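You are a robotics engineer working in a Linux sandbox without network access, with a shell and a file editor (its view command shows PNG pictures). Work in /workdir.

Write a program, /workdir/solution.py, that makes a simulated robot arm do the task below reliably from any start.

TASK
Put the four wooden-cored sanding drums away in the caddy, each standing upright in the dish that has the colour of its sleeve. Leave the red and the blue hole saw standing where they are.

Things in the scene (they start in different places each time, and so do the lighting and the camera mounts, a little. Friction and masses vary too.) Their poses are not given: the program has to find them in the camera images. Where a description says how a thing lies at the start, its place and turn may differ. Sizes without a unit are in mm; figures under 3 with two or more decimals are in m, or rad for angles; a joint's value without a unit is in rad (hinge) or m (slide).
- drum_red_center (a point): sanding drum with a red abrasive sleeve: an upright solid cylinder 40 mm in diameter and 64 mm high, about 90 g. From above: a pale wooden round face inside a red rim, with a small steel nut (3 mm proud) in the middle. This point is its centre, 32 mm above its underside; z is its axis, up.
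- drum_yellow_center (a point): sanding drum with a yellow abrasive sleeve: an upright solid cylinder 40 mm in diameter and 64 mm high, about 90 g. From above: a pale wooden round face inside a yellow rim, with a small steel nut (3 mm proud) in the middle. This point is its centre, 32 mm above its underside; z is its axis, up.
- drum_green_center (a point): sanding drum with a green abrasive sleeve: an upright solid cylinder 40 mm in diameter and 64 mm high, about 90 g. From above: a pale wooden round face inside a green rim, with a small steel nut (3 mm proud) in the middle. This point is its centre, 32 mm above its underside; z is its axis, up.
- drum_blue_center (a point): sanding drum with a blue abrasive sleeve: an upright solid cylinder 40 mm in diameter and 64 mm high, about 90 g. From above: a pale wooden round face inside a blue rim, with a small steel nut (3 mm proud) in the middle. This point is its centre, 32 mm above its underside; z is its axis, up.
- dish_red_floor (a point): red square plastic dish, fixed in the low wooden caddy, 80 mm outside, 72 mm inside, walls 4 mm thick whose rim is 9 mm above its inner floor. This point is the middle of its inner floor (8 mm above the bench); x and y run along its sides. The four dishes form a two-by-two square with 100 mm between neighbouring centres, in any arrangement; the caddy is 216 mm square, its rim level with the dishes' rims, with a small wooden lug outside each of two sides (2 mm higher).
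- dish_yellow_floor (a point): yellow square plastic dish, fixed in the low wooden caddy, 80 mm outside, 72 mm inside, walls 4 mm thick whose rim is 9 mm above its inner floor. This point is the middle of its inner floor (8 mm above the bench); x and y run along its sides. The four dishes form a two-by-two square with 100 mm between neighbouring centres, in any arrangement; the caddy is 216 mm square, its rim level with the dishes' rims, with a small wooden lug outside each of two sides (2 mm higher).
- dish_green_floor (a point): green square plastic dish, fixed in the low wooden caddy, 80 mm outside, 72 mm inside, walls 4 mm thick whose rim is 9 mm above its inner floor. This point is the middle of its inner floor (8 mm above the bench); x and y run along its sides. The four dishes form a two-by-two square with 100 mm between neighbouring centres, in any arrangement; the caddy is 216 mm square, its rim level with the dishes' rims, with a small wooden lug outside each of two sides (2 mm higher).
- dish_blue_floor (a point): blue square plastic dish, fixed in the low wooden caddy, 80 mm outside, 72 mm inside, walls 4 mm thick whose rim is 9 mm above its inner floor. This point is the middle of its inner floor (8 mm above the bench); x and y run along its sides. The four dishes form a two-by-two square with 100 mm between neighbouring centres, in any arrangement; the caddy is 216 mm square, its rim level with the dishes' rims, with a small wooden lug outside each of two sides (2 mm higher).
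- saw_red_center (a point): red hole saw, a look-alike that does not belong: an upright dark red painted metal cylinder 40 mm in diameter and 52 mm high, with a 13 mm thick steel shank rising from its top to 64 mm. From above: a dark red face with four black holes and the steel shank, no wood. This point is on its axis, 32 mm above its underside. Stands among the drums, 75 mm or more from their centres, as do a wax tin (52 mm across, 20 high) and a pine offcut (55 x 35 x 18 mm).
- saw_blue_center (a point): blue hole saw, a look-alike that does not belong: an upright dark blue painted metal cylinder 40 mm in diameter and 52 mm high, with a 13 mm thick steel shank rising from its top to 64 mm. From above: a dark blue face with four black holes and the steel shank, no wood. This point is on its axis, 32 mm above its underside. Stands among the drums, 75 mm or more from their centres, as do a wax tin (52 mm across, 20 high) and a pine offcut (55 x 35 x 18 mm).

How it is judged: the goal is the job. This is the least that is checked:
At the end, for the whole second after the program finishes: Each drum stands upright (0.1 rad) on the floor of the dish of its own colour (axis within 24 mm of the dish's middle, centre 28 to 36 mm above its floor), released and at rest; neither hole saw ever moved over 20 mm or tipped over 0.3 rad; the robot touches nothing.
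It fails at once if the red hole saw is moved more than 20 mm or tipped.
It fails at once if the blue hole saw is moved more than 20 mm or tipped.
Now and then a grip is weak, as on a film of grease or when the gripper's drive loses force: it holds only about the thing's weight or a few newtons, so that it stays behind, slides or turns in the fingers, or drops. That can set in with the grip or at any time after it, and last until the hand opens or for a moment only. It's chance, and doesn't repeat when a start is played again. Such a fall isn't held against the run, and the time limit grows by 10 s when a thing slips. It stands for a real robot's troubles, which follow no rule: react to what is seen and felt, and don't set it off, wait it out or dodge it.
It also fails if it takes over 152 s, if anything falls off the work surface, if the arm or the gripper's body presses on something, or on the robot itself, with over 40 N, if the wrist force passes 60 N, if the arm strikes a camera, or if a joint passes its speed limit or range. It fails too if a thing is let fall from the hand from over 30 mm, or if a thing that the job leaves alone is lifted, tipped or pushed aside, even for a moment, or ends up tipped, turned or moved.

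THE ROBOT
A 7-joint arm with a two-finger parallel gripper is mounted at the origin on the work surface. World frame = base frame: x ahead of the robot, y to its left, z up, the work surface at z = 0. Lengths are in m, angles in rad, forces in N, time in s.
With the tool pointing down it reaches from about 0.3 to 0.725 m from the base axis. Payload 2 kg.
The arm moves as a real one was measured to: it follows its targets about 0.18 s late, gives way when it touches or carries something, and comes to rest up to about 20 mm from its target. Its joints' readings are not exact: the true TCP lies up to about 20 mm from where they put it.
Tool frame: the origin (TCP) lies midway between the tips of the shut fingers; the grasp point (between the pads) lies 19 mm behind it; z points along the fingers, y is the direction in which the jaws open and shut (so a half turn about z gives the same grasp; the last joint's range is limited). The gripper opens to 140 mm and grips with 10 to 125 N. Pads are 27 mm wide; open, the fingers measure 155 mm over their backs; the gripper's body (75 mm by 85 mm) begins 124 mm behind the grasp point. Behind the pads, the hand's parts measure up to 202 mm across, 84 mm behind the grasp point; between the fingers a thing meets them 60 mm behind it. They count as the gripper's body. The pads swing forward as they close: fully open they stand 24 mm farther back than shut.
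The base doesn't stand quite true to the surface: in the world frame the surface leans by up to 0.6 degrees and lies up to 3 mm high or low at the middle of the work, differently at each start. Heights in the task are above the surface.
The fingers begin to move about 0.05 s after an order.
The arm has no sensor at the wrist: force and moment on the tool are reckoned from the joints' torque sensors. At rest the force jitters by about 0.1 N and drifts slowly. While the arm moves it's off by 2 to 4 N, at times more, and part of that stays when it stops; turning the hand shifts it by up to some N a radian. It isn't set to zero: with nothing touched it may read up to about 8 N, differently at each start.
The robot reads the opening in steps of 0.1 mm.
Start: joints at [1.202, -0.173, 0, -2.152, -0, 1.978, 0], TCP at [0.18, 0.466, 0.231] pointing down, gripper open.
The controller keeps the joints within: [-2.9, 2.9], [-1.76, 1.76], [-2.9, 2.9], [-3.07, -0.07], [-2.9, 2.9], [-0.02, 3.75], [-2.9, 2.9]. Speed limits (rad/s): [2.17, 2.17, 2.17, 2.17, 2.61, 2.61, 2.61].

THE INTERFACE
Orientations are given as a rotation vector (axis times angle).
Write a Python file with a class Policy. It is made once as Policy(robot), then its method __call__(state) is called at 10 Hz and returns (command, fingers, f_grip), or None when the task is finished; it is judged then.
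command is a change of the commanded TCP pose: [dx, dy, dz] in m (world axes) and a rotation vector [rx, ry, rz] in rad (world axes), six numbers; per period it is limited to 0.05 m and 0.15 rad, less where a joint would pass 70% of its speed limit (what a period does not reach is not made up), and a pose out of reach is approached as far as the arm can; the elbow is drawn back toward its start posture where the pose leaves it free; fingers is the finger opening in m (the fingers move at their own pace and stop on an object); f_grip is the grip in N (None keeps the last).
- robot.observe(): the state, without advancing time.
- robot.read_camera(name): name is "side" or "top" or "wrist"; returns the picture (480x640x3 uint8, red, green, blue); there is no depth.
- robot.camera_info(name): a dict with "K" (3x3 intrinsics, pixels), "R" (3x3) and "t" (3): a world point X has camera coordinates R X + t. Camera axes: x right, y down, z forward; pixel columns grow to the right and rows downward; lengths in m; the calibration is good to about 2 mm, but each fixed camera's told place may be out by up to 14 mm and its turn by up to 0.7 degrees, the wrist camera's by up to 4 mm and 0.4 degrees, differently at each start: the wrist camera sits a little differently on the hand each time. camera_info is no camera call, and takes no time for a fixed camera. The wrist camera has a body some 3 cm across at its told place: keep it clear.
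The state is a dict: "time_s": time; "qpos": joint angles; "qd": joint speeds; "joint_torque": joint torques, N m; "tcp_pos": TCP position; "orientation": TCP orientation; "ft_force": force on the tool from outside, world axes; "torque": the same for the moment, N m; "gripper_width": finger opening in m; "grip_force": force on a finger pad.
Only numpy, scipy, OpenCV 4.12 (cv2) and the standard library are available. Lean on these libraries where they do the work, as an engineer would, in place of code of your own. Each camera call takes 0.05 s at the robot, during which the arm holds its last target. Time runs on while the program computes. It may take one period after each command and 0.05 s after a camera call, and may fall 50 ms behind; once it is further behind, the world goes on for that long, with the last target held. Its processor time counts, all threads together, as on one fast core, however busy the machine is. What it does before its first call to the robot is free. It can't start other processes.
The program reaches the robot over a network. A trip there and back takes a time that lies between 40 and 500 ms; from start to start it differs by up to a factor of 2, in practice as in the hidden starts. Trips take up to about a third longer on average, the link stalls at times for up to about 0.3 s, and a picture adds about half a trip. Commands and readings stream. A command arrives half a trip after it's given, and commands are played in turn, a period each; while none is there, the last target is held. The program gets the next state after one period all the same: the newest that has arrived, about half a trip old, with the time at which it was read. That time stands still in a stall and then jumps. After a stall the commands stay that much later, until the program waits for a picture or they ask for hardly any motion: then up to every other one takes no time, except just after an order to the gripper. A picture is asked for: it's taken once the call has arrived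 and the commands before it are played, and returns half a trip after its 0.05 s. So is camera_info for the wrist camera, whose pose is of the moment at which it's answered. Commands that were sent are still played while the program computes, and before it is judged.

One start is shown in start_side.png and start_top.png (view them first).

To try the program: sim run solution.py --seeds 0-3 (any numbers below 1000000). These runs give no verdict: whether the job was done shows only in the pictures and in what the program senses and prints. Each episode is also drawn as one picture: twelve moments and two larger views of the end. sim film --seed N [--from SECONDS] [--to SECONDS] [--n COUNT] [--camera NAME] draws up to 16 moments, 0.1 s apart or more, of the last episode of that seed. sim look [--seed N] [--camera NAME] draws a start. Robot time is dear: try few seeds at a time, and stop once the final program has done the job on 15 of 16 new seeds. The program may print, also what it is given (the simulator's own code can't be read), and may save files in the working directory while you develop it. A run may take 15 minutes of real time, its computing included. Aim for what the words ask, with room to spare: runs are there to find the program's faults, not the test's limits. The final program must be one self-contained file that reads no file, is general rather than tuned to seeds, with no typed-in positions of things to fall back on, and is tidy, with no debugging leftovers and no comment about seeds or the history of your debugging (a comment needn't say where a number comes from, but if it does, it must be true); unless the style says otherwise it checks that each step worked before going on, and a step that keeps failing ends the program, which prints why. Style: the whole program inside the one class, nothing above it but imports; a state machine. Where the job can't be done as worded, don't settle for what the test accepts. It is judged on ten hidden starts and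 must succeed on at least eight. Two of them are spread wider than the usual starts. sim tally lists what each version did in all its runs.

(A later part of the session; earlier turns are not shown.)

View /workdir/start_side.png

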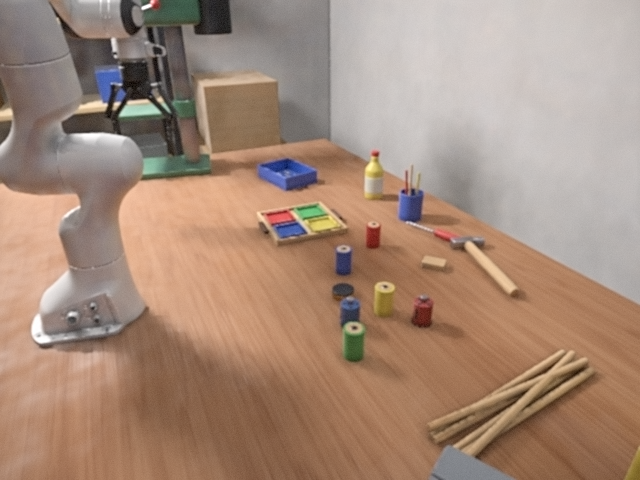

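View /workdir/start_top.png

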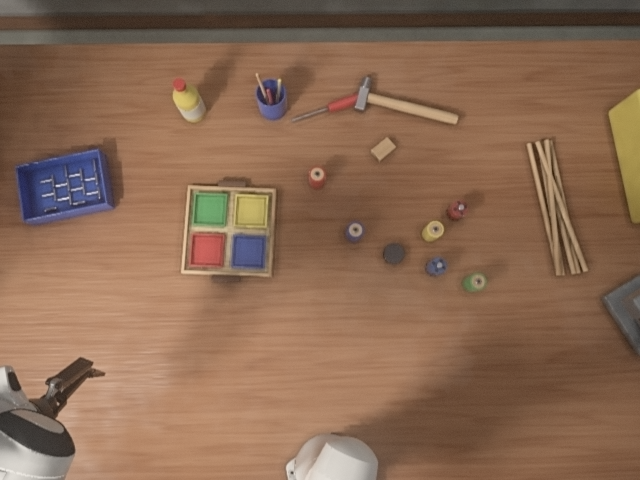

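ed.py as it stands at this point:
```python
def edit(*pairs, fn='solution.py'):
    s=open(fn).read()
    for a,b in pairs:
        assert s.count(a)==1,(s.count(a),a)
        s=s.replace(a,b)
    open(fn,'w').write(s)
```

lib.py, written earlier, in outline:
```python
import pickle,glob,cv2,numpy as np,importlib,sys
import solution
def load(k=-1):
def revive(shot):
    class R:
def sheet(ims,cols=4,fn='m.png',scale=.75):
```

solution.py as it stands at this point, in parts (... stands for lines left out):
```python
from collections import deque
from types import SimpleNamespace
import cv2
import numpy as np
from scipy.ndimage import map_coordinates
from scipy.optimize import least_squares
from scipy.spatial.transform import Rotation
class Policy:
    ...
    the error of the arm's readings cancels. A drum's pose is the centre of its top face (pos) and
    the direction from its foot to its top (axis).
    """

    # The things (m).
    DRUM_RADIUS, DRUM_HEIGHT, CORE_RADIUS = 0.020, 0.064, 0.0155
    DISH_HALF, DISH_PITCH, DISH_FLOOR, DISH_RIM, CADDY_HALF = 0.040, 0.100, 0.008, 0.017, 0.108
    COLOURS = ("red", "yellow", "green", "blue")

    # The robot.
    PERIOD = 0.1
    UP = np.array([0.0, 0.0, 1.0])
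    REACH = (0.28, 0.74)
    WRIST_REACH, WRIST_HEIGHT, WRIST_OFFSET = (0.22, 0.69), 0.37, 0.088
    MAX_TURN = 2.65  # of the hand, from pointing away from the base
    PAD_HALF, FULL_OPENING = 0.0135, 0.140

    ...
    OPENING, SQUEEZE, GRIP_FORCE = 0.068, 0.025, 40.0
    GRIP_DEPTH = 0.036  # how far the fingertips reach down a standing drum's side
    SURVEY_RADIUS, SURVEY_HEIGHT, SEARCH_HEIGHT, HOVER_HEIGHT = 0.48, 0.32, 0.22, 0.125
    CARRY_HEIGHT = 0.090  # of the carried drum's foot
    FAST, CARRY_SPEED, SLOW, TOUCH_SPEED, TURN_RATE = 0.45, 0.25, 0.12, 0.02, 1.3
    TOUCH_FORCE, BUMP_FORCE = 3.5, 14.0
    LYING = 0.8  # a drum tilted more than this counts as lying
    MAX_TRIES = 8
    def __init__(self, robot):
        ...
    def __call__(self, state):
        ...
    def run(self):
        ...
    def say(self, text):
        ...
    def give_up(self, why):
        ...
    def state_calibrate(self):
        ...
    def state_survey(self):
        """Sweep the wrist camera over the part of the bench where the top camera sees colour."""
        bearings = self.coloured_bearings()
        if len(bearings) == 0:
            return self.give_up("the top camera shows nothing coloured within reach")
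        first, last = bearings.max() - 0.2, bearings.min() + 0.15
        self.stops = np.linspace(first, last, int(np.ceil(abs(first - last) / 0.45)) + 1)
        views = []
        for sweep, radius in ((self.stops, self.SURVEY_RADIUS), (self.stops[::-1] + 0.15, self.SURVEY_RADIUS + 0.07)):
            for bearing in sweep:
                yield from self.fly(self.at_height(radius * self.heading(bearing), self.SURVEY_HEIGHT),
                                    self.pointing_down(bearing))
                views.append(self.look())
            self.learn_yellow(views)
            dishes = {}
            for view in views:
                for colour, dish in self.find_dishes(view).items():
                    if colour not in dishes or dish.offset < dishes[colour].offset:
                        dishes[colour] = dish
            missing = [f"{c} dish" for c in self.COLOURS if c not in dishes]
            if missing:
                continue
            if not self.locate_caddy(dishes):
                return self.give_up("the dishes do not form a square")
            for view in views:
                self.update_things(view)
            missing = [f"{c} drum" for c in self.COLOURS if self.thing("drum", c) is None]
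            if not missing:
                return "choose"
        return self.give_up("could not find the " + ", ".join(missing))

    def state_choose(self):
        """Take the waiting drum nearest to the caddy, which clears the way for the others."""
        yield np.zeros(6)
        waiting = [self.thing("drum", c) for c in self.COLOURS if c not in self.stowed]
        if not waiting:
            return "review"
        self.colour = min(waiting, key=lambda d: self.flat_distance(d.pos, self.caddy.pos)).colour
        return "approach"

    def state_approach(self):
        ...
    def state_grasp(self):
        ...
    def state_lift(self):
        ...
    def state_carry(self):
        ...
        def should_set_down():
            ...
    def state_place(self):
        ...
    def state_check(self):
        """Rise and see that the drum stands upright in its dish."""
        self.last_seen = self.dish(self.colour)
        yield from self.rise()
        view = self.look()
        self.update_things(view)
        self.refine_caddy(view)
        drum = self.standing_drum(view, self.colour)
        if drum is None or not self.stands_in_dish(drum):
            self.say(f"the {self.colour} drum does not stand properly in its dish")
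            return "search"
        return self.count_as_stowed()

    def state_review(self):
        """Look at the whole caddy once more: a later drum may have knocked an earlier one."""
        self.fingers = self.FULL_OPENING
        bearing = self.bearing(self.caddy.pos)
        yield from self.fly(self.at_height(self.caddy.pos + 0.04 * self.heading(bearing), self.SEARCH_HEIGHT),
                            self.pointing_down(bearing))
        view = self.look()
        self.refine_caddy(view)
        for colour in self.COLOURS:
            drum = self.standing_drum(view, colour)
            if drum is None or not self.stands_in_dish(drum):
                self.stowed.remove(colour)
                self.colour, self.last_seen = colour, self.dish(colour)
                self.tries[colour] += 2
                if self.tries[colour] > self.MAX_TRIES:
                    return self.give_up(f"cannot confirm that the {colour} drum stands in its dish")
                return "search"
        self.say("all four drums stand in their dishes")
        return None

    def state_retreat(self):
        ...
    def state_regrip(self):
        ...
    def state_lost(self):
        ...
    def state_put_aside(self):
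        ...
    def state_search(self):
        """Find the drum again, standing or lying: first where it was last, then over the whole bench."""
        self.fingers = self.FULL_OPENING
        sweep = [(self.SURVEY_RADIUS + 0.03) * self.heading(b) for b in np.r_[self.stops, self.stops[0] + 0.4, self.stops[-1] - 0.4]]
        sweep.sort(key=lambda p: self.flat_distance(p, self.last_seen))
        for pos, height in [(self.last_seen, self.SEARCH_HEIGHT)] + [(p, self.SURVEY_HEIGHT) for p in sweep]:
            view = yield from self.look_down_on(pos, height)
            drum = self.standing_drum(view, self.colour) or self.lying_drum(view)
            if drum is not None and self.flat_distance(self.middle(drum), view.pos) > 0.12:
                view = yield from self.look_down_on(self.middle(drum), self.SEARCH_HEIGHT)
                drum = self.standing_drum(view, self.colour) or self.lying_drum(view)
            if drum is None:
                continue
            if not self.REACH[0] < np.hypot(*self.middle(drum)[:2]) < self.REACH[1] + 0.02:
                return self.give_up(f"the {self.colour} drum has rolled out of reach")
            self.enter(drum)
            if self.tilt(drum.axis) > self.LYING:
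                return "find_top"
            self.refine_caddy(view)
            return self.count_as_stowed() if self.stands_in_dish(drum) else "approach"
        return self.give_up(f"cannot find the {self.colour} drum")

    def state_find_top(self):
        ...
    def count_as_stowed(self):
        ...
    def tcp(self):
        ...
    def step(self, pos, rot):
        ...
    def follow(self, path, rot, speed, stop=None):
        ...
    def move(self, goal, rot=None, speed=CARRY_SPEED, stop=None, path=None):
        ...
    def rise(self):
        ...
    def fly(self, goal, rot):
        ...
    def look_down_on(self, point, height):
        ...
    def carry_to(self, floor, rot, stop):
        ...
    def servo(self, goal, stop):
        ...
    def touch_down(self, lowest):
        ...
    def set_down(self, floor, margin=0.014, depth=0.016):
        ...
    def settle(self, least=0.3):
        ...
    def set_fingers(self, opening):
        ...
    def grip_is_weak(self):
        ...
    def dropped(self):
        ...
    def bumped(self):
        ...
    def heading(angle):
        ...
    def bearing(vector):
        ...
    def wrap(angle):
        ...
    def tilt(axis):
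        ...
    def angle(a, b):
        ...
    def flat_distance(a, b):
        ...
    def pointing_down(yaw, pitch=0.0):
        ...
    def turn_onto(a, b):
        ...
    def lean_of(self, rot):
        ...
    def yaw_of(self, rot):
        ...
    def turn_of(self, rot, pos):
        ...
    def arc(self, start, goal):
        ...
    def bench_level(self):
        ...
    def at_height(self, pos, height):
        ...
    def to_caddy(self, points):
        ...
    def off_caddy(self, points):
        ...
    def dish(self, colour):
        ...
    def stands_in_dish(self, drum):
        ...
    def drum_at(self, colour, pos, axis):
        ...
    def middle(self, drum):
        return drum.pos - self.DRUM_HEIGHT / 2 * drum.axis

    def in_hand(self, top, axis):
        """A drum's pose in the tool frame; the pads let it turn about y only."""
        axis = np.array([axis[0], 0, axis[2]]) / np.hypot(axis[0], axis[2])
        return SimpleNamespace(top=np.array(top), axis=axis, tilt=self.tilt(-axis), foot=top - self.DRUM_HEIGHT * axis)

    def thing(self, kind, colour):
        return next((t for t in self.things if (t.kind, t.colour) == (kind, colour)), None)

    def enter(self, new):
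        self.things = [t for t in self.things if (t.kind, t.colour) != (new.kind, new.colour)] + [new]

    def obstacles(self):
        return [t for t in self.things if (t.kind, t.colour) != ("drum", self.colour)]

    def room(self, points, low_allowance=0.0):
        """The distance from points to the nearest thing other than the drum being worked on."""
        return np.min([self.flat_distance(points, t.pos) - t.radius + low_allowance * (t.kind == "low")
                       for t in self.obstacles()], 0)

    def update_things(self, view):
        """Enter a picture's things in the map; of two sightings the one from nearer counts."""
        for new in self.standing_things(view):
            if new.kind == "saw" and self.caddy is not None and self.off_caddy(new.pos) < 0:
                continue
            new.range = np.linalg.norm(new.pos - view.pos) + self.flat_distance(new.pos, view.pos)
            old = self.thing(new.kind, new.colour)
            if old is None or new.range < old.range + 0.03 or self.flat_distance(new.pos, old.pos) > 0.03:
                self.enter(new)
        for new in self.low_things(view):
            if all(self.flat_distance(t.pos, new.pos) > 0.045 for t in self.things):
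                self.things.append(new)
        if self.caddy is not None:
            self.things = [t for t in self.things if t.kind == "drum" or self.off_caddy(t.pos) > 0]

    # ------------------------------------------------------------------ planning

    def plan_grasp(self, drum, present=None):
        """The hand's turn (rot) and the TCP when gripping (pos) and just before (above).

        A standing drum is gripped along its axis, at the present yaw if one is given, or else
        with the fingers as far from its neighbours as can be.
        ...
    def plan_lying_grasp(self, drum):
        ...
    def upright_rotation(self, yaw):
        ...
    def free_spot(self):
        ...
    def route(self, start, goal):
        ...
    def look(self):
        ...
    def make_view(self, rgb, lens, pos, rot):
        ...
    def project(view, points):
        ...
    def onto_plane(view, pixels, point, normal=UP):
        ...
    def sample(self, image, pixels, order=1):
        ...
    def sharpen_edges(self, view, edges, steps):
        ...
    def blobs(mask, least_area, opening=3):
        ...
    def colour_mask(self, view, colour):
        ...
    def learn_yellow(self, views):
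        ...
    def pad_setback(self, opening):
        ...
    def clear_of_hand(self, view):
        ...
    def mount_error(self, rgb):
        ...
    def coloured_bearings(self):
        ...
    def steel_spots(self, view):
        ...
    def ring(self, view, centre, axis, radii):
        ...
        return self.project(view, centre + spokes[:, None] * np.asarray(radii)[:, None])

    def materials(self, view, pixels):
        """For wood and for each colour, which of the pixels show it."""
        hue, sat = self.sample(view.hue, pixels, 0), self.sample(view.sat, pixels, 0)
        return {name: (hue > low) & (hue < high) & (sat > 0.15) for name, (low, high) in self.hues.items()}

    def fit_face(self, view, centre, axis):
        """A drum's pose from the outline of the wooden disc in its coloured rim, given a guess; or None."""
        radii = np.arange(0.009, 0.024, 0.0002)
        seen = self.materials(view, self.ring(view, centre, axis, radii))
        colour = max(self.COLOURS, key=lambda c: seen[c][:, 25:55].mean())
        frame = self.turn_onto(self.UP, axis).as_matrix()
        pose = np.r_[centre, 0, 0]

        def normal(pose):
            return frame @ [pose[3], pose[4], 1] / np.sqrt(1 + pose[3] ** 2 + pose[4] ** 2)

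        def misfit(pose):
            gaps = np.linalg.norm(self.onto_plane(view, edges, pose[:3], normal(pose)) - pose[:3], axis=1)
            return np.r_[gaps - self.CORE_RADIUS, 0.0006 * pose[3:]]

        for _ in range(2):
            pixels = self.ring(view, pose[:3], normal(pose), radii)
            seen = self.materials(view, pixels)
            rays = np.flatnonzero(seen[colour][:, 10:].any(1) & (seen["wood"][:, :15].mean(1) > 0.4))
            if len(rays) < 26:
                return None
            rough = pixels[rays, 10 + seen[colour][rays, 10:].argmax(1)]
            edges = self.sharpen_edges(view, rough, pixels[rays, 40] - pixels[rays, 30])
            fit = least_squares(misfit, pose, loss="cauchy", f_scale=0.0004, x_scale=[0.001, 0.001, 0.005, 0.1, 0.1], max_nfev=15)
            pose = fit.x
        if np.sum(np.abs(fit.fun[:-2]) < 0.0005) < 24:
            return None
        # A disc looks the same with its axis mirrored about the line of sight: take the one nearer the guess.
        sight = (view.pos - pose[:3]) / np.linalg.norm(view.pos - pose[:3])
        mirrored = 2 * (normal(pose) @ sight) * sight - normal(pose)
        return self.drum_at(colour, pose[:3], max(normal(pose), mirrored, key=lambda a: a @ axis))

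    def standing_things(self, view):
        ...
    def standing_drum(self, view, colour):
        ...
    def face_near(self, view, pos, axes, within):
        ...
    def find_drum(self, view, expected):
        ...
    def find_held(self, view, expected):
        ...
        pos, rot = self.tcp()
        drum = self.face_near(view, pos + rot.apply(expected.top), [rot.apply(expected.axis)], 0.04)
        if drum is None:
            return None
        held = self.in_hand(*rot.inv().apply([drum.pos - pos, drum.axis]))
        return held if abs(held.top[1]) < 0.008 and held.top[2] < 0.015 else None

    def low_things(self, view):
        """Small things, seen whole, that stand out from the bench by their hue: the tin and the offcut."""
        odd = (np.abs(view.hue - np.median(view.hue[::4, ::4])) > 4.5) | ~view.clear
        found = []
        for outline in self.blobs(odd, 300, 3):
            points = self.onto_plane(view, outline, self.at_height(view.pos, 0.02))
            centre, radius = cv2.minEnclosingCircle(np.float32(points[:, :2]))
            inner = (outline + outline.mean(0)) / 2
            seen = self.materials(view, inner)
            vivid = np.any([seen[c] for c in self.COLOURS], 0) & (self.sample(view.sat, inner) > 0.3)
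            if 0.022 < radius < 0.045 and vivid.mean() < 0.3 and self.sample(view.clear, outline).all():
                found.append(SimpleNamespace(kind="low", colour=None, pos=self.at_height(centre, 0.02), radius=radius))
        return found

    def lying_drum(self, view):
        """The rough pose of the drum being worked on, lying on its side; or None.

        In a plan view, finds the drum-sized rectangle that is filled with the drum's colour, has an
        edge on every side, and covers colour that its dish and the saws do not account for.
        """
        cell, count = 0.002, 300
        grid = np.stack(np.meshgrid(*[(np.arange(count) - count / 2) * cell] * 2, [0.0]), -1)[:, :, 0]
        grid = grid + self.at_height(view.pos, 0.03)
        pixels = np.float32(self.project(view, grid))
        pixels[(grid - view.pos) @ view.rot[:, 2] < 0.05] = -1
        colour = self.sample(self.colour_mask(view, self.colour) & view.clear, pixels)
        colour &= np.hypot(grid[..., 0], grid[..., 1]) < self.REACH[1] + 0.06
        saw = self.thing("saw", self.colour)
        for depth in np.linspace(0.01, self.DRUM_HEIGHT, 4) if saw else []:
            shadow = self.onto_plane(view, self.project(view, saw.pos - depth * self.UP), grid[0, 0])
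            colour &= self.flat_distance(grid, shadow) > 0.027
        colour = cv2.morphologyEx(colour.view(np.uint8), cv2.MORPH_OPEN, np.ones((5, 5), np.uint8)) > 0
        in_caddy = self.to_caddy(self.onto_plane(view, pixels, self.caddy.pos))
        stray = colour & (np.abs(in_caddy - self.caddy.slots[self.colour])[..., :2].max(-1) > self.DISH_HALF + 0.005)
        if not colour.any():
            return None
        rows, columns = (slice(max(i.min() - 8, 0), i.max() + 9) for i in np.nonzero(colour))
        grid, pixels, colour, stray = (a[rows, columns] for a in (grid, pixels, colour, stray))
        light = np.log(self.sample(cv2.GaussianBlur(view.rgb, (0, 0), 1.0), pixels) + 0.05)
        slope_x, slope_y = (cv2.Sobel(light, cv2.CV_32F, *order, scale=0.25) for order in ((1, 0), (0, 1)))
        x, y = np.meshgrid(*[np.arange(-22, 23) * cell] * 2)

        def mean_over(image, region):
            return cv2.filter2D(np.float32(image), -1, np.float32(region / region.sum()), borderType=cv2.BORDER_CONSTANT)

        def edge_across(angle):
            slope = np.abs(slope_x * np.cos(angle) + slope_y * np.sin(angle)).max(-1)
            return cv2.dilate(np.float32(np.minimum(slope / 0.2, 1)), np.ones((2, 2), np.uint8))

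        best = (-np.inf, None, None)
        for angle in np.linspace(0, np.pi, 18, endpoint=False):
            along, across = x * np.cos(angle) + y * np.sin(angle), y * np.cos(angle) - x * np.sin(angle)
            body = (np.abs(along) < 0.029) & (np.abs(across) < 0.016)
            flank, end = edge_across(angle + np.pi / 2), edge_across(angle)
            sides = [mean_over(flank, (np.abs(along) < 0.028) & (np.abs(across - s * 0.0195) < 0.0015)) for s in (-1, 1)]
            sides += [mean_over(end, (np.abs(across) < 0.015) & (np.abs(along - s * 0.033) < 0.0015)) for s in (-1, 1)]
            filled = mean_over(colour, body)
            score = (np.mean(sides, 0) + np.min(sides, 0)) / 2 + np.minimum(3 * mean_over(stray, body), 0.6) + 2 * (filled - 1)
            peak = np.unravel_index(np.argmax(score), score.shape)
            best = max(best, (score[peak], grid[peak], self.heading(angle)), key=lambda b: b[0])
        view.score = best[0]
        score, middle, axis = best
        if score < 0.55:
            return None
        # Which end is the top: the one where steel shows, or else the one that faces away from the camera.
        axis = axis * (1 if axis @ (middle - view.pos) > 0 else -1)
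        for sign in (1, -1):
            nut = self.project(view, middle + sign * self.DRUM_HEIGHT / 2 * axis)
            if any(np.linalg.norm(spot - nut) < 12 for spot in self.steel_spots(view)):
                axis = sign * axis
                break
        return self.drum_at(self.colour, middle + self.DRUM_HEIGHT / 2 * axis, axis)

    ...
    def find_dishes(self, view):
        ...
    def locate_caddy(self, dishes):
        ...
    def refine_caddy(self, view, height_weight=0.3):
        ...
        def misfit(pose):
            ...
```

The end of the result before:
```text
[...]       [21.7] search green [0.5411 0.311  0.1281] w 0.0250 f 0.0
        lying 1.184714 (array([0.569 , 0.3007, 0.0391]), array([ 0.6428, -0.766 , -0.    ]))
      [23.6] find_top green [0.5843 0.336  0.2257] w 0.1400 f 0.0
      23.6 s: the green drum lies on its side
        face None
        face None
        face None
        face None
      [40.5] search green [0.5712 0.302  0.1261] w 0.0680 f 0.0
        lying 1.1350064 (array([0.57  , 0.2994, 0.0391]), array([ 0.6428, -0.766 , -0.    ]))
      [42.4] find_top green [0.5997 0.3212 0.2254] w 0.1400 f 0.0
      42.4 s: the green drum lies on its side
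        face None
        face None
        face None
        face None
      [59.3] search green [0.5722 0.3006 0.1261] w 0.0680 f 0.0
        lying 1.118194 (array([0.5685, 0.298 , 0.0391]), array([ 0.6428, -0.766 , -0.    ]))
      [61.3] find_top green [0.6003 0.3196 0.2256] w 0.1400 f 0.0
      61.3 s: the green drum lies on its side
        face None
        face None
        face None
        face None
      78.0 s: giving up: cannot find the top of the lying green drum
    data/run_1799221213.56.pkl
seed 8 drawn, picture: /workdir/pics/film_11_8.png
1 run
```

```bash
cd /workdir; python3 lib.py -1 "[8,9,10,11,12,13]"
```

View /workdir/m.png

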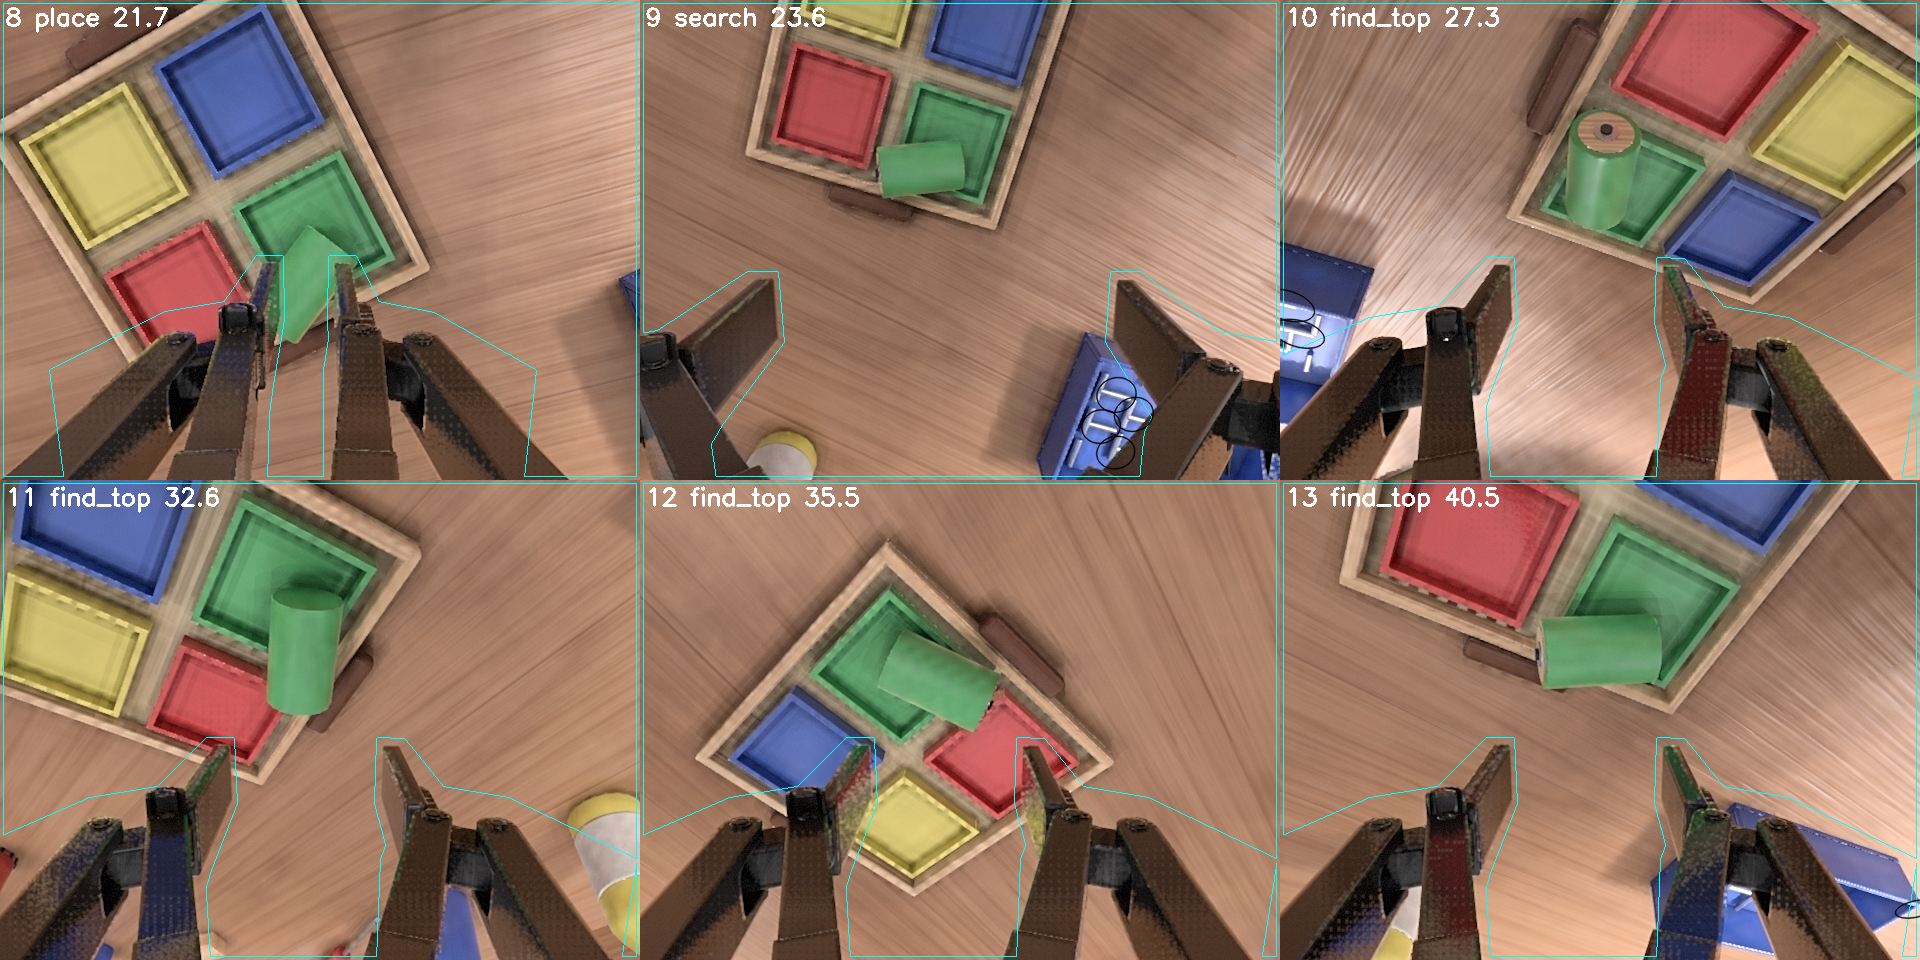

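```bash
cd /workdir; python3 - <<'E'
from ed import edit
s=open('solution.py').read()
a=s.index("    def fit_face("); b=s.index("    def low_things(")
s=s[:a]+'''    def sleeveness(self, view, pixels, colour):
        """How far the pixels' colour lies from wood toward a sleeve's, whatever their brightness."""
        rgb = self.sample(view.rgb, pixels)
        return rgb @ self.SLEEVE_CONTRAST[colour] / (rgb.sum(-1) + 0.02)

    def fit_face(self, view, centre, axis, colour):
        """A drum's pose from the outline of the wooden disc in its coloured rim, given a guess; or None."""
        frame = self.turn_onto(self.UP, axis).as_matrix()
        pose = np.r_[centre, 0, 0]

        def normal(pose):
            return frame @ [pose[3], pose[4], 1] / np.sqrt(1 + pose[3] ** 2 + pose[4] ** 2)

        def misfit(pose):
            gaps = np.linalg.norm(self.onto_plane(view, edges, pose[:3], normal(pose)) - pose[:3], axis=1)
            return np.r_[gaps - self.CORE_RADIUS, 0.0006 * pose[3:]]

        for span in (0.0075, 0.005):
            pixels = self.ring(view, pose[:3], normal(pose), self.CORE_RADIUS + np.arange(-span, span, 0.00025))
            profile = self.sleeveness(view, pixels, colour)
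            rise = profile[:, 12:] - profile[:, :-12]
            rays = np.flatnonzero(rise.max(1) > 0.025)
            if len(rays) < 28:
                return None
            edges = self.sharpen_edges(view, pixels[rays, rise[rays].argmax(1) + 6], pixels[rays, 8] - pixels[rays, 0])
            fit = least_squares(misfit, pose, loss="cauchy", f_scale=0.0004, x_scale=[0.001, 0.001, 0.005, 0.1, 0.1], max_nfev=15)
            pose = fit.x
        if np.sum(np.abs(fit.fun[:-2]) < 0.0006) < 28:
            return None
        # A disc looks the same with its axis mirrored about the line of sight: take the one nearer the guess.
        sight = (view.pos - pose[:3]) / np.linalg.norm(view.pos - pose[:3])
        mirrored = 2 * (normal(pose) @ sight) * sight - normal(pose)
        return self.drum_at(colour, pose[:3], max(normal(pose), mirrored, key=lambda a: a @ axis))

    def face_near(self, view, pos, axes, within, colour):
        """The drum of a colour whose top face shows near pos, its axis close to one of those given; or None."""
        cell, rim = 0.001, 20
        count = int(within / cell) + rim
        x, y = np.meshgrid(*[np.arange(-count, count + 1) * cell] * 2)
        radius = np.hypot(*np.mgrid[-rim:rim + 1, -rim:rim + 1]) * cell
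        ring, disc = (radius > 0.0165) & (radius < 0.0195), (radius > 0.008) & (radius < 0.014)
        template = np.float32(ring / ring.sum() - disc / disc.sum())
        guesses = []
        for axis in axes:
            plane = pos + np.stack([x, y, 0 * x], -1) @ self.turn_onto(self.UP, axis).as_matrix().T
            match = cv2.matchTemplate(np.float32(self.sleeveness(view, self.project(view, plane), colour)), template, cv2.TM_CCORR)
            row, column = np.unravel_index(match.argmax(), match.shape)
            guesses.append((match.max(), plane[row + rim, column + rim], axis))
        for _, centre, axis in sorted(guesses, key=lambda guess: -guess[0])[:3]:
            drum = self.fit_face(view, centre, axis, colour)
            if drum is not None and abs(np.linalg.norm(drum.pos - view.pos) - np.linalg.norm(centre - view.pos)) < 0.04:
                return drum
        return None

    def standing_things(self, view):
        """The standing drums and the saws in a picture, by the centres of their tops."""
        if view.standing is None:
            view.standing = []
            for spot in self.steel_spots(view):
                top = self.onto_plane(view, spot, self.at_height(view.pos, self.DRUM_HEIGHT))
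                if np.hypot(*top[:2]) > self.REACH[1] + 0.05 or any(self.flat_distance(t.pos, top) < 0.02 for t in view.standing):
                    continue
                core = self.materials(view, self.ring(view, top, self.UP, [0.010, 0.012]))
                if core["wood"].mean() > 0.5:
                    rim = self.materials(view, self.ring(view, top, self.UP, [0.017, 0.018, 0.019]))
                    colour = max(self.COLOURS, key=lambda c: rim[c].mean())
                    drum = self.fit_face(view, top, self.UP, colour) if rim[colour].mean() > 0.25 else None
                    if drum is not None and self.tilt(drum.axis) < self.LYING and abs(drum.pos[2] - top[2]) < 0.04:
                        view.standing.append(drum)
                    continue
                face = self.materials(view, self.ring(view, top - 0.012 * self.UP, self.UP, [0.012, 0.015, 0.018]))
                for colour in ("red", "blue"):
                    if face[colour].mean() > 0.45 and self.off_caddy(top) > 0:
                        view.standing.append(SimpleNamespace(kind="saw", colour=colour, pos=top, radius=self.DRUM_RADIUS))
        return view.standing

    def standing_drum(self, view, colour, expected=None):
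        """The standing drum of a colour, by its nut or else by its face near where it is expected; or None."""
        drum = next((t for t in self.standing_things(view) if (t.kind, t.colour) == ("drum", colour)), None)
        if drum is None and expected is not None:
            drum = self.face_near(view, self.at_height(expected, self.DRUM_HEIGHT), [self.UP], 0.04, colour)
        return drum if drum is not None and self.tilt(drum.axis) < self.LYING else None

    def find_drum(self, view, expected):
        """A drum near its expected pose, standing or lying as expected; or None."""
        if self.tilt(expected.axis) < self.LYING:
            return self.standing_drum(view, expected.colour, expected.pos)
        axes = self.heading(self.bearing(expected.axis) + np.array([0, -0.6, 0.6]))
        raised = np.cos(0.35) * axes + np.sin(0.35) * self.UP
        drum = self.face_near(view, expected.pos, np.r_[axes, raised], 0.05, expected.colour)
        return drum if drum is not None and self.tilt(drum.axis) > self.LYING else None

    def find_held(self, view, expected):
        """The pose, in the tool frame, of the drum between the fingers; or None."""
        pos, rot = self.tcp()
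        axes = Rotation.from_euler("y", [[0], [-0.4], [0.4]]).apply(expected.axis)
        for guesses in (axes[:1], axes[1:]):
            drum = self.face_near(view, pos + rot.apply(expected.top), rot.apply(guesses), 0.03, self.colour)
            if drum is not None:
                held = self.in_hand(*rot.inv().apply([drum.pos - pos, drum.axis]))
                if abs(held.top[1]) < 0.008 and held.top[2] < 0.015:
                    return held
        return None

'''+s[b:]
a=s.index("    def update_things("); b=s.index("    # ------------------------------------------------------------------ planning")
s=s[:a]+'''    def update_things(self, view):
        """Enter a picture's things in the map; of two sightings of a thing the one from nearer counts."""
        for new in self.standing_things(view) + self.low_things(view):
            new.range = np.linalg.norm(new.pos - view.pos) + self.flat_distance(new.pos, view.pos)
            nearby = [t for t in self.things if self.flat_distance(t.pos, new.pos) < 0.04]
            if any(t.kind != "low" and (new.kind == "low" or t.range < new.range - 0.03) for t in nearby):
                continue
            self.things = [t for t in self.things if not any(t is n and t.kind in (new.kind, "low") and t.kind != "drum" for n in nearby)]
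            self.enter(new)

'''+s[b:]
open('solution.py','w').write(s)
edit(
('''            self.things = [t for t in self.things if not any(t is n and t.kind in (new.kind, "low") and t.kind != "drum" for n in nearby)]
            self.enter(new)''','''            self.enter(new)'''),
('''        self.things = [t for t in self.things if (t.kind, t.colour) != (new.kind, new.colour)] + [new]
''','''        """Put a thing in the map, in place of earlier sightings: drums are told by colour, the rest by place."""
        def replaced(old):
            if old.kind == "drum":
                return new.kind == "drum" and new.colour == old.colour
            return old.kind in (new.kind, "low") and self.flat_distance(old.pos, new.pos) < 0.04

        self.things = [t for t in self.things if not replaced(t)] + [new]
'''),
('''    def thing(self, kind, colour):
        return next((t for t in self.things if (t.kind, t.colour) == (kind, colour)), None)''','''    def drum(self, colour):
        return next((t for t in self.things if (t.kind, t.colour) == ("drum", colour)), None)'''),
('''        saw = self.thing("saw", self.colour)
        for depth in np.linspace(0.01, self.DRUM_HEIGHT, 4) if saw else []:
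            shadow = self.onto_plane(view, self.project(view, saw.pos - depth * self.UP), grid[0, 0])
            colour &= self.flat_distance(grid, shadow) > 0.027
''','''        for saw in (t for t in self.things if (t.kind, t.colour) == ("saw", self.colour)):
            shaft = saw.pos - np.linspace(0.01, self.DRUM_HEIGHT, 4)[:, None] * self.UP
            for point in self.onto_plane(view, self.project(view, shaft), grid[0, 0]):
                colour &= self.flat_distance(grid, point) > 0.025
'''),
("vivid.mean() < 0.3 and self.sample(view.clear, outline).all():","vivid.mean() < 0.3 and self.sample(view.clear, outline).all() and self.off_caddy(points).min() > 0:"),
('''    COLOURS = ("red", "yellow", "green", "blue")
''','''    COLOURS = ("red", "yellow", "green", "blue")
    # Weights of red, green and blue that set each sleeve off from wood.
    SLEEVE_CONTRAST = {"red": (1, -2, 1), "yellow": (-0.7, 2, -1.3), "green": (-1, 1, 0), "blue": (-1, 0, 1)}
'''),
('''        drum = self.standing_drum(view, self.colour)
        if drum is None or''','''        drum = self.standing_drum(view, self.colour, self.last_seen)
        if drum is None or'''),
("drum = self.standing_drum(view, colour)\n","drum = self.standing_drum(view, colour, self.dish(colour))\n"),
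('''            drum = self.standing_drum(view, self.colour) or self.lying_drum(view)
            if drum is not None and self.flat''','''            drum = self.spot_drum(view)
            if drum is not None and self.flat'''),
('''                drum = self.standing_drum(view, self.colour) or self.lying_drum(view)
''','''                drum = self.spot_drum(view)
'''),
('''    def lying_drum(self, view):''','''    def spot_drum(self, view):
        """The drum being worked on, wherever and however it is in the picture; or None."""
        drum = self.standing_drum(view, self.colour, self.last_seen) or self.lying_drum(view)
        if drum is not None and self.tilt(drum.axis) > self.LYING:
            return self.standing_drum(view, self.colour, self.middle(drum)) or drum
        return drum

    def lying_drum(self, view):'''),
('''        # Which end is the top: the one where steel shows, or else the one that faces away from the camera.
        axis = axis * (1 if axis @ (middle - view.pos) > 0 else -1)
        for sign in (1, -1):
            nut = self.project(view, middle + sign * self.DRUM_HEIGHT / 2 * axis)
            if any(np.linalg.norm(spot - nut) < 12 for spot in self.steel_spots(view)):
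                axis = sign * axis
                break
''','''        # The first guess for the top is the end that faces away from the base: drums topple as they were moving.
'''),
)
s=open('solution.py').read().replace('self.thing("drum", ','self.drum(')
s=s.replace("        # The first guess for the top is the end that faces away from the base: drums topple as they were moving.\n","""        # A drum topples head first, so the likelier top is the end farther from where it was last.
        axis = axis if axis @ (middle - self.last_seen) > 0 else -axis
""")
open('solution.py','w').write(s)
edit(("things colour held","things colour last_seen held"),fn='harness.txt')
E
cat > an10.py <<'E'
from lib import *
import time
for k in ('0733','0653','0725','0648','0947','0869'):
    log,sh=load(k); R={}; t=time.process_time()
    cad=sh[6]['attrs']['caddy']; hues=sh[6]['attrs']['hues']; n=[]
    for s in sh[1:]:
        p,v=revive(s)
        if s['name']=='survey':
            p.caddy=cad; p.hues=hues; n.append(''.join(t.kind[0]+(t.colour or '')[:1]+' ' for t in p.standing_things(v)+p.low_things(v)))
        elif s['name'] in('lift','place'):
            h=p.find_held(v,p.held); R.setdefault('H',[]).append(None if h is None else (round(h.top[2]*1e3),round(h.axis[0]*100)))
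        elif s['name'] in('approach','check'):
            d=p.standing_drum(v,p.colour); e=d and p.face_near(v,d.pos+[.02,-.015,.01],[p.UP],.04,p.colour); R.setdefault(s['name'],[]).append(d and (round(d.pos[2]*1e3),round(p.tilt(d.axis)*100),e and round(np.linalg.norm(e.pos-d.pos)*1e3)))
        elif s['name']=='review':
            R.setdefault('rev',[]).extend(d and round(p.tilt(d.axis)*100) for d in [p.standing_drum(v,c) for c in p.COLOURS])
    print(k,n,time.process_time()-t)
    for a in R: print('  ',a,R[a])
log,sh=load('1213')
for i,s in enumerate(sh):
    if s['name']=='find_top':
        p,v=revive(s); r=p.drum('green'); pos,rot=p.tcp(); ax=p.heading(p.yaw_of(rot)+np.pi)
        d=p.find_drum(v,p.drum_at('green',p.middle(r)+.032*ax,ax)); print(i,d and (p.middle(d),d.axis))
E
OMP_NUM_THREADS=1 python3 an10.py
```

```text
0733 ['sb ', 'dr sb l ', 'dg db dr sb l ', 'sr dy dg db dr sb l '] 3.5148268199999997
   approach [(77, 4, 0), (73, 2, 0), (73, 3, 0), (75, 3, 0), (74, 4, 0), (71, 4, 0), (70, 4, 0), (71, 4, 0), (70, 4, 0), (66, 6, 0), (67, 5, 0)]
   H [(-34, -3), (-34, -3), (-36, -4), (-36, -3), None, (-34, -4), (-34, -4), (-38, -4), (-38, -5)]
   check [(86, 2, 0), (87, 2, 0), (83, 4, 0), (78, 3, 0)]
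   rev [12, 2, 9, 5]
0653 ['db l l ', 'sb db sr dg l ', 'dr sb sr db dg l l ', 'dy dr sb sr dg db l l l l '] 3.2476905139999994
   approach [(70, 6, 0), (70, 5, 0), (70, 5, 0), (69, 5, 0), (73, 5, 0), (71, 6, 0), (67, 5, 0), (68, 4, 0)]
   H [(-31, -5), (-31, -4), (-35, -5), (-35, -5), (-33, -7), (-33, -7), (-31, -5), (-30, -5)]
   check [(78, 7, 0), (81, 5, 0), (81, 5, 0), (72, 5, None)]
   rev [7, 4, 4, 10, 6, 1, 3, 10]
Traceback (most recent call last):
  File "/workdir/an10.py", line 9, in <module>
    p.caddy=cad; p.hues=hues; n.append(''.join(t.kind[0]+(t.colour or '')[:1]+' ' for t in p.standing_things(v)+p.low_things(v)))
                                                                                           ~~~~~~~~~~~~~~~~~^^^
  File "/workdir/solution.py", line 907, in standing_things
    if face[colour].mean() > 0.45 and self.off_caddy(top) > 0:
                                      ~~~~~~~~~~~~~~^^^^^
  File "/workdir/solution.py", line 570, in off_caddy
    return np.abs(self.to_caddy(points)[..., :2]).max(-1) - self.CADDY_HALF
                  ~~~~~~~~~~~~~^^^^^^^^
  File "/workdir/solution.py", line 565, in to_caddy
    flat = np.reshape(points - self.caddy.pos, (-1, 3))
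                               ^^^^^^^^^^^^^^
AttributeError: 'NoneType' object has no attribute 'pos'
```

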